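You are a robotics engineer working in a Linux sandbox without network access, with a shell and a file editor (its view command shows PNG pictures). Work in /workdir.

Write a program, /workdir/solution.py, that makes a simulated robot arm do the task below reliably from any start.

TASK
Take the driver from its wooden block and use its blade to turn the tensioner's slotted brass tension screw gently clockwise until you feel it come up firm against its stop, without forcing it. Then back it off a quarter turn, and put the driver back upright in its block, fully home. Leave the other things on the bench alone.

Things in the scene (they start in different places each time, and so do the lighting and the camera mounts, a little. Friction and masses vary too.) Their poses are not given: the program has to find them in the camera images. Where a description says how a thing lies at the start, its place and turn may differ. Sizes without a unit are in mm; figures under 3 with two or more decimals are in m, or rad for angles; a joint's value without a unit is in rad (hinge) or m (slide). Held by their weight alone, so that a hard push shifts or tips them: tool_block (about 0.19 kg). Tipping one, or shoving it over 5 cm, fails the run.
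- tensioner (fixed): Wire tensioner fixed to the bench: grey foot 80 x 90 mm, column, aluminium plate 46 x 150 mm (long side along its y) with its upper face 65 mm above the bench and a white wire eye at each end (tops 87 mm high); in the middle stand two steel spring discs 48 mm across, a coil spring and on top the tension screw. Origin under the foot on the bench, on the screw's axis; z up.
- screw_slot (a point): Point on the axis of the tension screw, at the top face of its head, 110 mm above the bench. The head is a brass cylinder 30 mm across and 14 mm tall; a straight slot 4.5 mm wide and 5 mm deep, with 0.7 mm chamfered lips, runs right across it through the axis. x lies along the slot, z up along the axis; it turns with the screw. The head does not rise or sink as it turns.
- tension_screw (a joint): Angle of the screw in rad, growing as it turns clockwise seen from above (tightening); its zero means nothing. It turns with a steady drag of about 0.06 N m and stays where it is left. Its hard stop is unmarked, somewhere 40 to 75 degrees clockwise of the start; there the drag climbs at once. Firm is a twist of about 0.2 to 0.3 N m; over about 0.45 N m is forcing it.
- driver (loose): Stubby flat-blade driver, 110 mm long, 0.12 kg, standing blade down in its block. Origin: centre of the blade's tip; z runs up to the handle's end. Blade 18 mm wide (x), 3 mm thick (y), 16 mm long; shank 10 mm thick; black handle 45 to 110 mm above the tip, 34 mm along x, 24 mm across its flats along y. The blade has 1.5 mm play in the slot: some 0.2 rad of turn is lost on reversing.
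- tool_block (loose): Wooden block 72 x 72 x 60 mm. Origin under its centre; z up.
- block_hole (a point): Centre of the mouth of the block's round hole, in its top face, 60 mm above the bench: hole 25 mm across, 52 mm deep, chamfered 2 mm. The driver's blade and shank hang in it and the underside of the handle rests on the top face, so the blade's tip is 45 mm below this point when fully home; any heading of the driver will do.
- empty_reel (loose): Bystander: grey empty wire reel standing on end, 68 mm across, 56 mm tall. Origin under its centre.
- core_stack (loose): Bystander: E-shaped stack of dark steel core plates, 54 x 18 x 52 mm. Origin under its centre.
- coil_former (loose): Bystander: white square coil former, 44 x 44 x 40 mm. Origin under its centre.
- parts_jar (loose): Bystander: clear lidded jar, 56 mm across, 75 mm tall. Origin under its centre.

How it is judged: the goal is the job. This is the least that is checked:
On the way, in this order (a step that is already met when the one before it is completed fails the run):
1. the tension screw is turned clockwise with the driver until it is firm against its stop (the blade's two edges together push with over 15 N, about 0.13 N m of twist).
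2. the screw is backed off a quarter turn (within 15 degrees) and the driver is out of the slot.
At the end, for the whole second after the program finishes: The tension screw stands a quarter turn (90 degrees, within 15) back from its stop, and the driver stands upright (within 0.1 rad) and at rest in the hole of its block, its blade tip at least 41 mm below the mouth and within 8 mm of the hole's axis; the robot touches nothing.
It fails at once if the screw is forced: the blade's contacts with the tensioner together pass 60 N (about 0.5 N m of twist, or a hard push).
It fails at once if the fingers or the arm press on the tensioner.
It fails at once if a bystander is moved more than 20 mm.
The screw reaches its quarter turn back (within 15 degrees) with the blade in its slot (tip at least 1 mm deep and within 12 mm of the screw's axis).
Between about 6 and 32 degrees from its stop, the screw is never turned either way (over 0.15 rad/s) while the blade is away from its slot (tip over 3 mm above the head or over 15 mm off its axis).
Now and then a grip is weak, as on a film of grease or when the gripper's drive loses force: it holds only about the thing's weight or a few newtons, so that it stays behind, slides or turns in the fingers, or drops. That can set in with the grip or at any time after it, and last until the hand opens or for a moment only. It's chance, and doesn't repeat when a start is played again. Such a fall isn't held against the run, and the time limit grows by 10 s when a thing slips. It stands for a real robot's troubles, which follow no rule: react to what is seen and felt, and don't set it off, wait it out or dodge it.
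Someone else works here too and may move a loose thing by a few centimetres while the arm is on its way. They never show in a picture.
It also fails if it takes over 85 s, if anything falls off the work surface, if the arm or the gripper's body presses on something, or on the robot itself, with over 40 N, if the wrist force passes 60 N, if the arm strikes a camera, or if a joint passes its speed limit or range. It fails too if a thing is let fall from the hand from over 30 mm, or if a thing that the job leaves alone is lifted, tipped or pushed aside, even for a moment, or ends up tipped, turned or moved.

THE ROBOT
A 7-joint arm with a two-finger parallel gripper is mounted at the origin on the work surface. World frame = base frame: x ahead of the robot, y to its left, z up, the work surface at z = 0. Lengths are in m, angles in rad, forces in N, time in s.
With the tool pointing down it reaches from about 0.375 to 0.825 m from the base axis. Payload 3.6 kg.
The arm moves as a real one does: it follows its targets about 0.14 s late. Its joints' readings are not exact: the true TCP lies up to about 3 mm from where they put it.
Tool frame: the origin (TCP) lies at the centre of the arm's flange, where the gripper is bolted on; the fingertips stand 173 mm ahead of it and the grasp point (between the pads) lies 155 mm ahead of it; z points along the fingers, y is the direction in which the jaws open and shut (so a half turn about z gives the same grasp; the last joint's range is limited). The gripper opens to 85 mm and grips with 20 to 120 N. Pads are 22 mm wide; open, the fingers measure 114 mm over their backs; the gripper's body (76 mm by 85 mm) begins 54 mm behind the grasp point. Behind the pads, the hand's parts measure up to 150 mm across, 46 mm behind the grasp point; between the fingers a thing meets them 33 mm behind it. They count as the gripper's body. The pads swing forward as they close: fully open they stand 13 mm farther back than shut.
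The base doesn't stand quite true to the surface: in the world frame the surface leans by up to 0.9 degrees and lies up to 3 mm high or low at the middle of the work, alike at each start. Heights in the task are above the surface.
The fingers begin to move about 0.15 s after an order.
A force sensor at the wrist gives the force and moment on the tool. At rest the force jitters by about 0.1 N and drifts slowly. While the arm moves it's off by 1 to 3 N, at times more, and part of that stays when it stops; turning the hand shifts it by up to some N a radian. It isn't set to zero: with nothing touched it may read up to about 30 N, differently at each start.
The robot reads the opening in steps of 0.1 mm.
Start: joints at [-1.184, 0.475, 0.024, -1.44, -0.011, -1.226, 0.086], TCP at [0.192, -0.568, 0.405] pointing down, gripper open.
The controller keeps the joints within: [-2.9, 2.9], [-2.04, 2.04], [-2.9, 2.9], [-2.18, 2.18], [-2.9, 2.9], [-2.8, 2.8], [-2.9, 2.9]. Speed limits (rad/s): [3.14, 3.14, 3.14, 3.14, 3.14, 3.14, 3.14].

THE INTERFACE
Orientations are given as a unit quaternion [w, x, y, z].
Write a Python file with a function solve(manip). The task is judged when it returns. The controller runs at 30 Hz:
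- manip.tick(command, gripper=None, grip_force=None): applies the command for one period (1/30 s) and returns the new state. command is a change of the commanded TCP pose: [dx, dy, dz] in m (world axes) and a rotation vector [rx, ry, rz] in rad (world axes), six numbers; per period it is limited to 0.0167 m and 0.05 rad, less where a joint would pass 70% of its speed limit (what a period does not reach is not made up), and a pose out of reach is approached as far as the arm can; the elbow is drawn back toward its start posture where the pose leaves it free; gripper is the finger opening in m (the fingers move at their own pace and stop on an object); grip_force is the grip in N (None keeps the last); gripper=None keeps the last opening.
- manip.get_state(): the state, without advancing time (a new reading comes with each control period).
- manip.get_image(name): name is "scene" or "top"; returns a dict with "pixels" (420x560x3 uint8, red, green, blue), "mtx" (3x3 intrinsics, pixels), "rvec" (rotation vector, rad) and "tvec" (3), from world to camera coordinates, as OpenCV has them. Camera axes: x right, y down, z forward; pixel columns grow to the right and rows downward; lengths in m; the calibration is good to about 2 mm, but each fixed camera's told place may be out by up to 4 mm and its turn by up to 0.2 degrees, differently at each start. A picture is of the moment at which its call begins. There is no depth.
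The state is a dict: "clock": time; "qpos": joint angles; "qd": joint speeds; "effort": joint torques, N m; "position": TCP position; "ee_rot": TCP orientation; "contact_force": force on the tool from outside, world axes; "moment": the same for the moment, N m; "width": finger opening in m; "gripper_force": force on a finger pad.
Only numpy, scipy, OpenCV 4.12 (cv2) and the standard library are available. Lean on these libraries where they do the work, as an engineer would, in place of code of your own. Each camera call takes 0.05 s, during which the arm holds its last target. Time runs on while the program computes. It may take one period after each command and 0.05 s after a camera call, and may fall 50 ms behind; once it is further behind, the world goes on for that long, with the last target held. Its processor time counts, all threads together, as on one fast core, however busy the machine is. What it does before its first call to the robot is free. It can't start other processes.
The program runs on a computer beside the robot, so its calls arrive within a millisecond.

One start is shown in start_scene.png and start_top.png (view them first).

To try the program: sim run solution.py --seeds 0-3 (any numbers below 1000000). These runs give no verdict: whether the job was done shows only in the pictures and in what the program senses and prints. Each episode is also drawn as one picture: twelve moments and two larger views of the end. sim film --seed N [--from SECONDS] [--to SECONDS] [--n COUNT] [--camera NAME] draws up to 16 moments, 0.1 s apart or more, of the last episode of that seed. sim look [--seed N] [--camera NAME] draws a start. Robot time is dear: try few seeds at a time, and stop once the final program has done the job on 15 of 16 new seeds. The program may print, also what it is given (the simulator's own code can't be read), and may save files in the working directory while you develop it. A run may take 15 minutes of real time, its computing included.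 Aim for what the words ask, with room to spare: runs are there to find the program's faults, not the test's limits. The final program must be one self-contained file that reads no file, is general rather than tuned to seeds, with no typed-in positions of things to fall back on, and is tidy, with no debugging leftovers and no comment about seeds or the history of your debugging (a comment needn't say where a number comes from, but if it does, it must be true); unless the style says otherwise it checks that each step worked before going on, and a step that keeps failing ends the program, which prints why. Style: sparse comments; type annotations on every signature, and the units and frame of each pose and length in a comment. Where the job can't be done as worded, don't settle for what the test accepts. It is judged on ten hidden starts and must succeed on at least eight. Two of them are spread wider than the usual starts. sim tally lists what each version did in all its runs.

View /workdir/start_scene.png

View /workdir/start_top.png

```bash
cd /workdir; ls -la; sim --help; sim run --help; sim look --help; sim film --help; nproc; python3 -V
```

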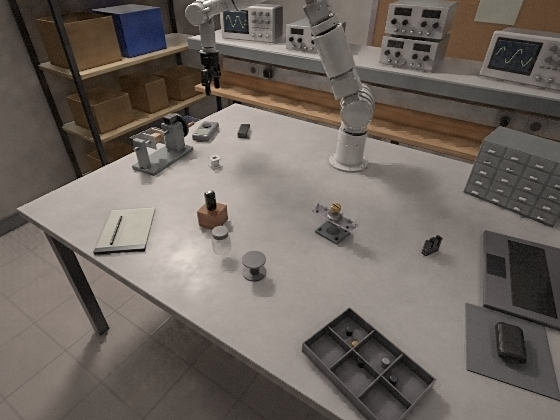

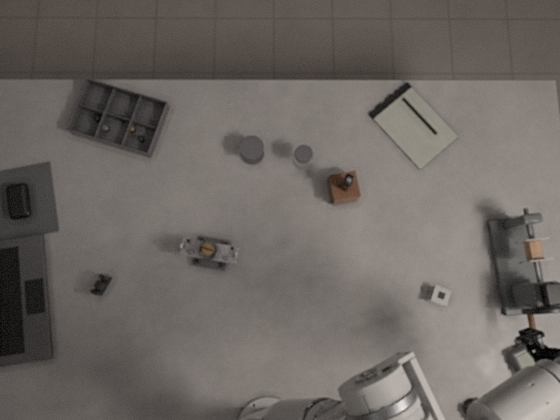

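```text
total 628
drwxr-xr-x  3 agent agent   4096 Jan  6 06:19 .
drwxr-xr-x 23 root  root    4096 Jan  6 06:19 ..
drwxr-xr-x  2 agent agent   4096 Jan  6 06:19 pics
-rw-r--r--  1 agent agent 337388 Jan  1  1970 start_scene.png
-rw-r--r--  1 agent agent 290067 Jan  1  1970 start_top.png
usage: sim [-h] {run,look,film,tally} ...

positional arguments:
  {run,look,film,tally}

options:
  -h, --help            show this help message and exit
usage: sim run [-h] [--seeds SEEDS] [--film] program

positional arguments:
  program

options:
  -h, --help     show this help message and exit
  --seeds SEEDS
  --film
usage: sim look [-h] [--seed SEED] [--camera CAMERA]

options:
  -h, --help       show this help message and exit
  --seed SEED
  --camera CAMERA
usage: sim film [-h] [--seed SEED] [--from START] [--to STOP] [--n N]
                [--camera CAMERA]

options:
  -h, --help       show this help message and exit
  --seed SEED
  --from START
  --to STOP
  --n N
  --camera CAMERA
4
Python 3.13.15
```

```bash
cd /workdir; mkdir -p data; cat > grab.py <<'E'
import numpy as np, pickle, time, os
def solve(manip):
    s=manip.get_state()
    ims={n:[manip.get_image(n) for _ in range(4)] for n in ("scene","top")}
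    k=len([f for f in os.listdir('/workdir/data') if f.startswith('g')])
    pickle.dump((s,ims),open(f'/workdir/data/g{k}.pkl','wb'))
    print(k,s)
    for n in ims: print(n,ims[n][0]['mtx'],ims[n][0]['rvec'],ims[n][0]['tvec'])
E
time sim run grab.py --seeds 0-1; ls data pics; sim tally
```

```text
seed 0: ran (1.7 s)
  peaks (forces smoothed over 0.04 s; joint_speed as a share of its limit): {'wrist_N': 0.12, 'joint_speed': 0.0}
  printed:
    1 {'clock': 0.0, 'qpos': array([-1.18059349,  0.47920938,  0.02647182, -1.44042086, -0.01147288,
           -1.22828319,  0.08592808]), 'qd': array([-0.0001851 , -0.00051251, -0.00060483,  0.00023338,  0.00011133,
            0.00224471,  0.00022371]), 'effort': array([-2.04813994e-01, -3.62339270e+01, -2.21800168e+00,  1.90699874e+01,
           -1.69980020e+00,  1.65318198e-01,  2.16038563e-02]), 'position': array([ 0.19554252, -0.56767725,  0.40225955]), 'ee_rot': array([-0.00217689,  0.8142526 , -0.58050214, -0.00228569]), 'contact_force': array([  6.08706841,  11.7998448 , -19.77115032]), 'moment': array([ 0.38894498, -0.01836473,  0.1076323 ]), 'gripper_force': 0.0, 'width': 0.085455}
    scene [[357.8955895    0.         274.67577714]
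     [  0.         357.8955895  212.53802548]
     [  0.           0.           1.        ]] [ 1.15064574  2.22769627 -1.05660527] [ 0.31472479 -0.21324584  1.54677395]
    top [[514.78767197   0.         276.21100533]
     [  0.         514.78767197 206.93551755]
     [  0.           0.           1.        ]] [ 2.11367878 -2.12869976  0.17861601] [-0.01321972  0.57189267  1.32672916]
seed 1: ran (1.7 s)
  peaks (forces smoothed over 0.04 s; joint_speed as a share of its limit): {'wrist_N': 0.12, 'joint_speed': 0.0}
  printed:
    0 {'clock': 0.0, 'qpos': array([-1.18058923,  0.47921329,  0.02646588, -1.4404251 , -0.01147168,
           -1.22827191,  0.08591966]), 'qd': array([-2.31861232e-05, -1.01307954e-04,  1.50764752e-03,  1.19125309e-03,
            2.50318898e-04,  1.40425568e-03,  5.40930330e-04]), 'effort': array([-2.01663821e-01, -3.62104867e+01, -2.20673309e+00,  1.90978904e+01,
           -1.67891989e+00,  1.74320906e-01,  2.12368446e-02]), 'position': array([ 0.19554276, -0.5676778 ,  0.40225585]), 'ee_rot': array([-0.00217548,  0.81425465, -0.58049928, -0.00228475]), 'contact_force': array([  1.78495773, -11.17748174,  -5.09632517]), 'moment': array([ 0.02874033, -0.0111362 ,  0.02457112]), 'gripper_force': 0.0, 'width': 0.085455}
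    scene [[357.8955895    0.         274.67577714]
     [  0.         357.8955895  212.53802548]
     [  0.           0.           1.        ]] [ 1.17475954  2.19223964 -1.05824504] [ 0.29343633 -0.22038342  1.52621887]
    top [[514.78767197   0.         276.21100533]
     [  0.         514.78767197 206.93551755]
     [  0.           0.           1.        ]] [ 2.09278918 -2.13860952  0.18124606] [0.00823729 0.57031876 1.3479177 ]
2 run
data:
g0.pkl
g1.pkl

pics:
version 1, grab.py: 2 runs, on seeds 0-1; peak wrist force 0 N, highest fall 0 mm, largest shift of a thing to be left alone 0 mm
The program as it stands hasn't run.

real	0m4.441s
user	0m0.025s
sys	0m0.012s
```

```bash
cd /workdir; rm data/*; cat > grab.py <<'E'
import numpy as np, pickle
def solve(manip):
    s=manip.get_state()
    ims={n:[manip.get_image(n) for _ in range(4)] for n in ("scene","top")}
    k="%06d"%(abs(ims['top'][0]['tvec'][0])*1e8%1e6)
    pickle.dump((s,ims),open(f'/workdir/data/t{k}.pkl','wb'))
    print('KEY',k)
E
cat > ren.py <<'E'
import sys,re,os
for l in sys.stdin:
    m=re.match(r'seed (\d+)',l)
    if m: s=m[1]
    m=re.search(r'KEY (\d+)',l)
    if m: os.rename(f'data/t{m[1]}.pkl',f'data/g{s}.pkl')
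E
sim run grab.py --seeds 0-11 | python3 ren.py; ls data; python3 -c "
import pickle,cv2,numpy as np
for n in ('top','scene'):
  L=[pickle.load(open(f'data/g{i}.pkl','rb'))[1][n][0]['pixels'][...,::-1] for i in range(12)]
  cv2.imwrite(f'{n}_all.png',np.vstack([np.hstack(L[i:i+3]) for i in range(0,12,3)]))
for i in range(12):
  d=pickle.load(open(f'data/g{i}.pkl','rb'))[1]
  for n in d:
    R=cv2.Rodrigues(d[n][0]['rvec'])[0]; print(n,(-R.T@d[n][0]['tvec']).round(3),np.std(d[n][0]['pixels'].astype(float)-d[n][1]['pixels']).round(2),end=' ')
  print()
"
```

View /workdir/top_all.png

View /workdir/scene_all.png

```text
g0.pkl
g1.pkl
g10.pkl
g11.pkl
g2.pkl
g3.pkl
g4.pkl
g5.pkl
g6.pkl
g7.pkl
g8.pkl
g9.pkl
scene [1.29  0.494 0.793] 2.76 top [ 0.324 -0.034  1.408] 2.76 
scene [1.292 0.472 0.756] 2.93 top [ 0.309 -0.024  1.43 ] 2.98 
scene [1.31  0.499 0.781] 2.86 top [ 0.319 -0.006  1.434] 2.91 
scene [1.309 0.483 0.781] 2.67 top [ 0.332 -0.023  1.435] 2.9 
scene [1.306 0.508 0.78 ] 2.95 top [ 0.31  -0.037  1.434] 3.03 
scene [1.296 0.481 0.779] 3.02 top [ 0.318 -0.012  1.422] 2.95 
scene [1.291 0.487 0.786] 3.07 top [ 0.346 -0.038  1.422] 3.22 
scene [1.285 0.476 0.755] 2.8 top [ 0.307 -0.032  1.414] 2.92 
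scene [1.322 0.493 0.755] 2.82 top [ 0.34  -0.014  1.425] 3.14 
scene [1.299 0.5   0.767] 2.64 top [ 0.317 -0.025  1.434] 2.84 
scene [1.293 0.497 0.777] 2.75 top [ 0.345 -0.032  1.44 ] 2.98 
scene [1.285 0.51  0.78 ] 2.89 top [ 0.316 -0.032  1.44 ] 2.88
```

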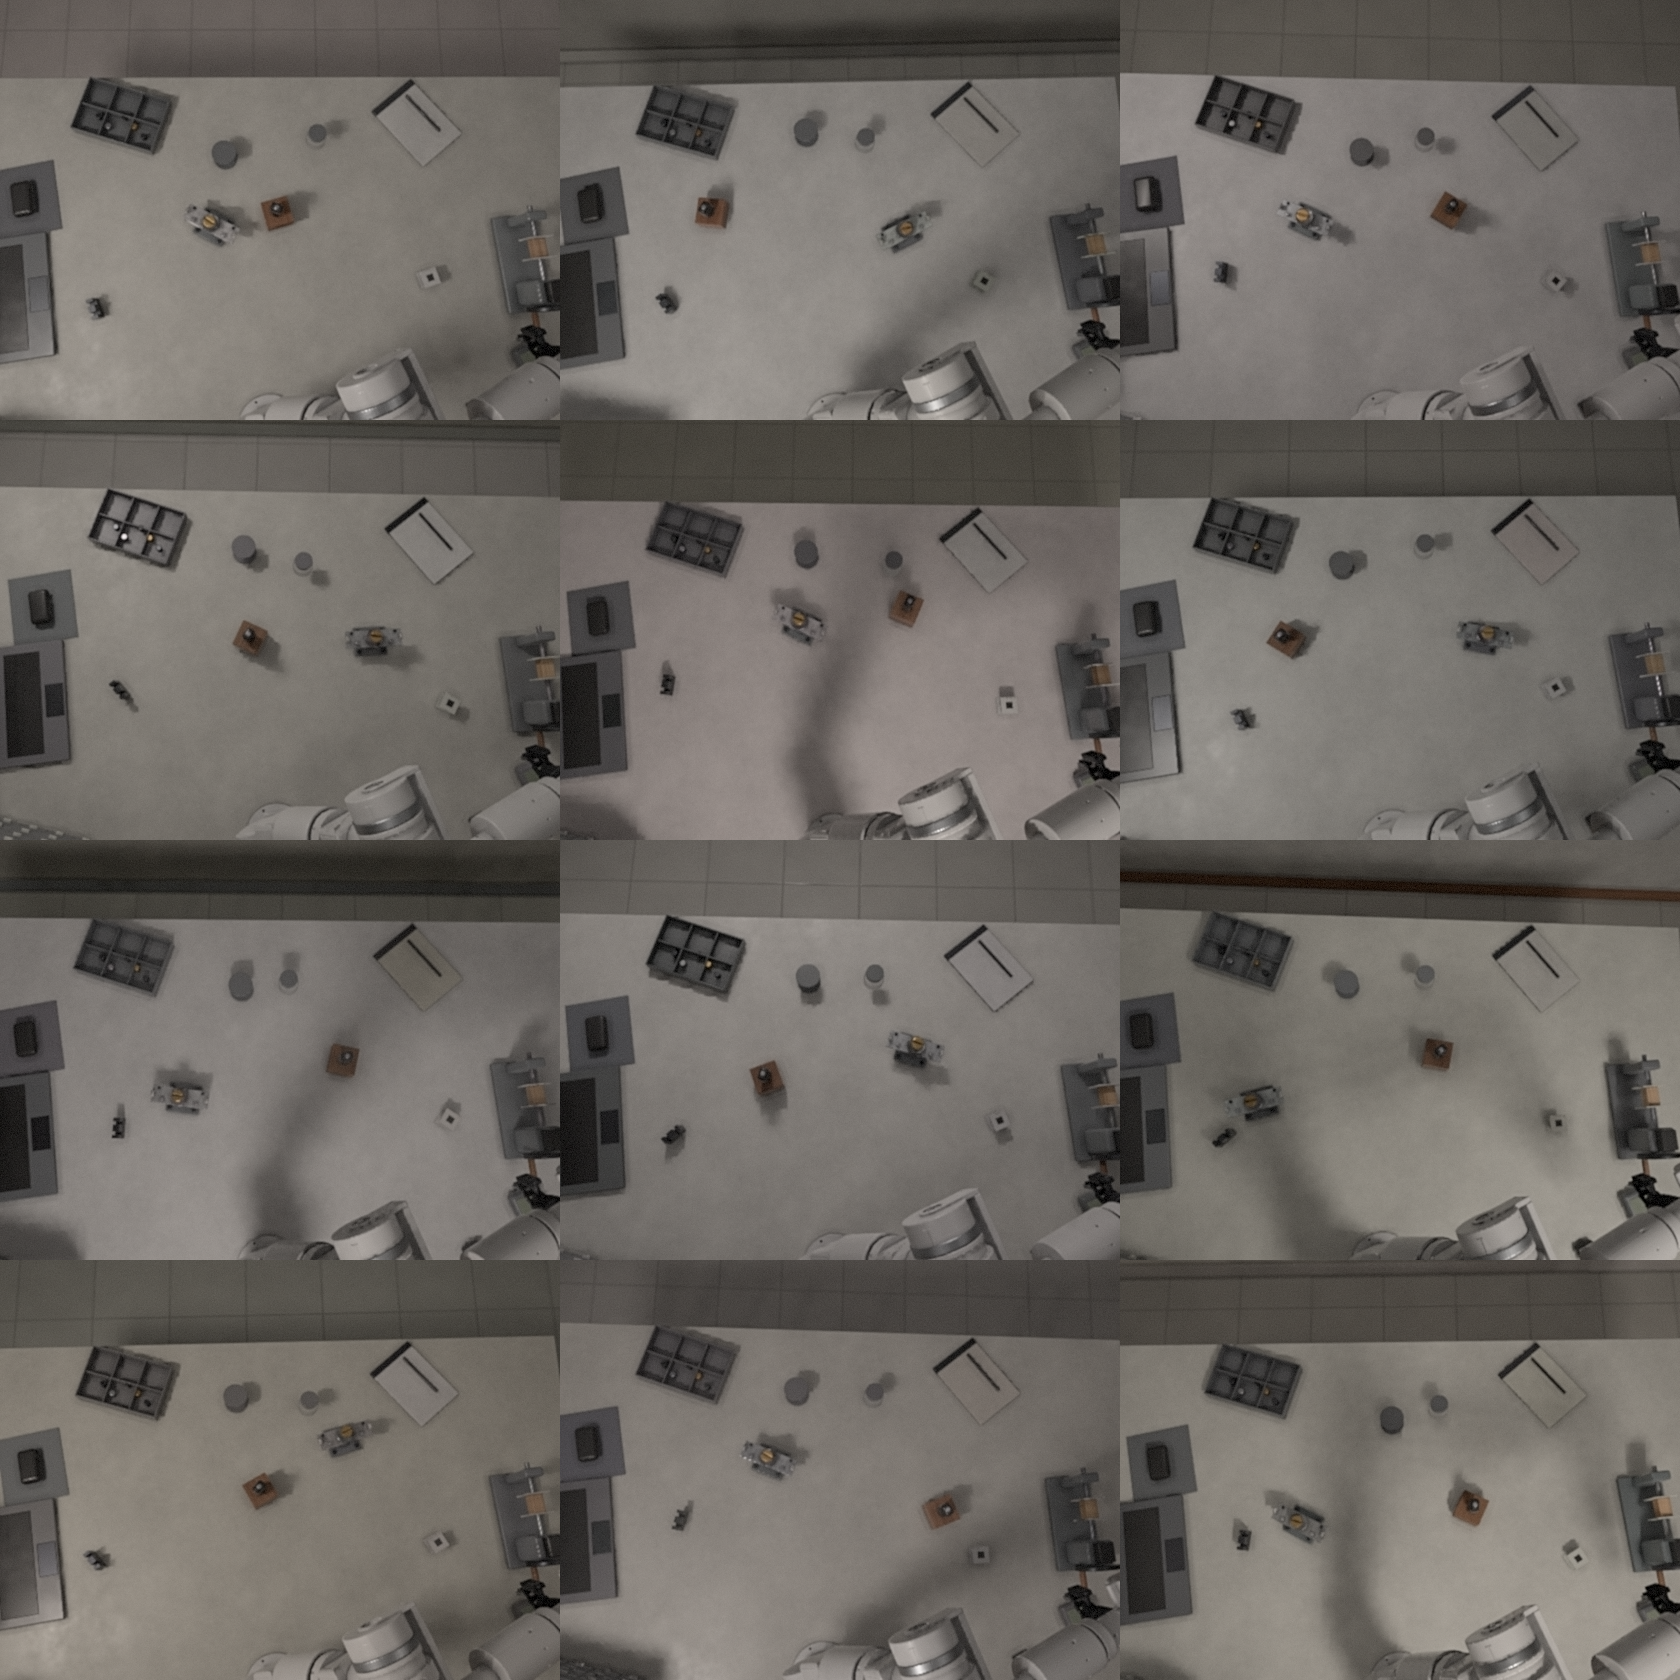

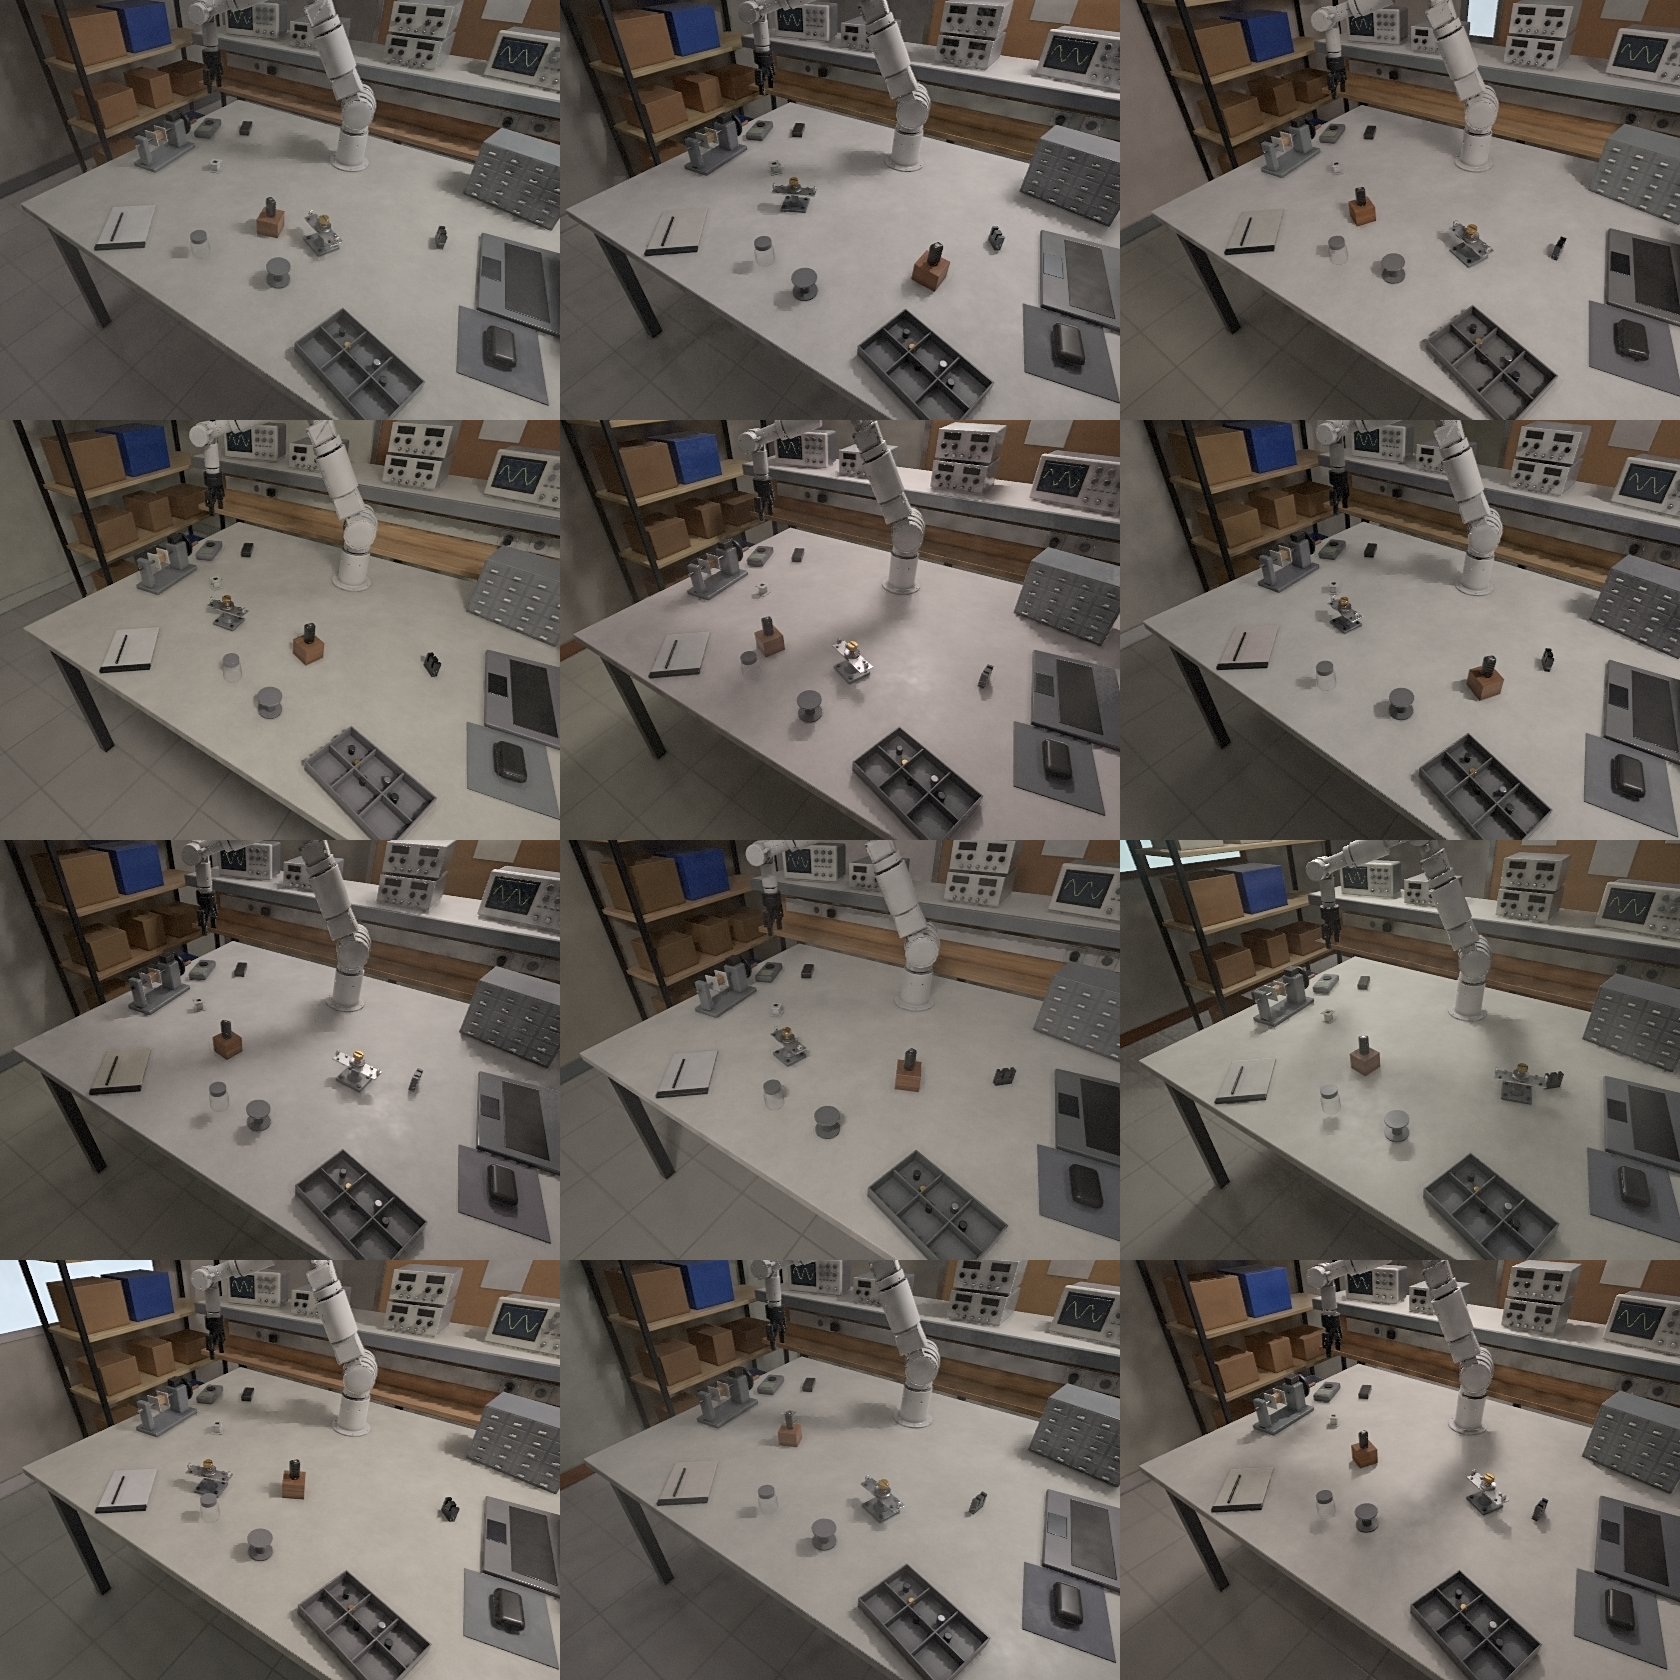

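```bash
cd /workdir; cat > zoom.py <<'E'
import pickle,cv2,numpy as np
def load(i):
    d=pickle.load(open(f'data/g{i}.pkl','rb'))[1]
    o={}
    for n in d:
        c=dict(d[n][0]); c['img']=np.mean([x['pixels'] for x in d[n]],0).astype(np.float32); c['R']=cv2.Rodrigues(c['rvec'])[0]; o[n]=c
    return o
def proj(c,P):
    q=(np.asarray(P)@c['R'].T+c['tvec'])@c['mtx'].T
    return q[...,:2]/q[...,2:]
def back(c,uv,z):
    d=c['R'].T@np.linalg.inv(c['mtx'])@[uv[0],uv[1],1]; o=-c['R'].T@c['tvec']
    return o+d*(z-o[2])/d[2]
B=[(277,212),(152,210),(329,210),(250,217),(346,186),(167,218),(343,219),(207,237),(318,213),(260,230),(381,250),(351,246)]
S=[(209,220),(345,229),(184,216),(375,217),(239,199),(368,213),(177,256),(357,203),(133,262),(346,174),(208,196),(179,261)]
if __name__=='__main__':
  for nm,L,z in(('B',B,.07),('S',S,.11)):
    T=[]
    for i in range(12):
        o=load(i); P=back(o['top'],L[i],z); print(nm,i,P.round(3))
        for n in('top','scene'):
            u=proj(o[n],P); h=24 if nm=='B' else 16
            cr=cv2.getRectSubPix(o[n]['img'],(2*h,2*h),(float(round(u[0]))+.5,float(round(u[1]))+.5))
            T.append(cv2.resize(np.clip(cr*1.5,0,255),(288,288),interpolation=cv2.INTER_CUBIC)[...,::-1])
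    cv2.imwrite(f'z{nm}.png',np.vstack([np.hstack(T[i:i+6]) for i in range(0,24,6)]))
E
python3 zoom.py
```

View /workdir/zB.png

View /workdir/zS.png

```text
B 0 [ 0.555 -0.019  0.07 ]
B 1 [0.567 0.331 0.07 ]
B 2 [ 0.566 -0.159  0.07 ]
B 3 [0.521 0.079 0.07 ]
B 4 [ 0.63  -0.188  0.07 ]
B 5 [0.534 0.277 0.07 ]
B 6 [ 0.542 -0.197  0.07 ]
B 7 [0.48  0.187 0.07 ]
B 8 [ 0.554 -0.135  0.07 ]
B 9 [0.514 0.034 0.07 ]
B 10 [ 0.438 -0.302  0.07 ]
B 11 [ 0.458 -0.194  0.07 ]
S 0 [0.529 0.154 0.11 ]
S 1 [ 0.497 -0.181  0.11 ]
S 2 [0.536 0.224 0.11 ]
S 3 [ 0.522 -0.248  0.11 ]
S 4 [0.583 0.098 0.11 ]
S 5 [ 0.533 -0.251  0.11 ]
S 6 [0.437 0.231 0.11 ]
S 7 [ 0.573 -0.202  0.11 ]
S 8 [0.41  0.337 0.11 ]
S 9 [ 0.652 -0.198  0.11 ]
S 10 [0.566 0.158 0.11 ]
S 11 [0.419 0.256 0.11 ]
[ WARN:0@0.168] global loadsave.cpp:1063 imwrite_ Unsupported depth image for selected encoder is fallbacked to CV_8U.
```

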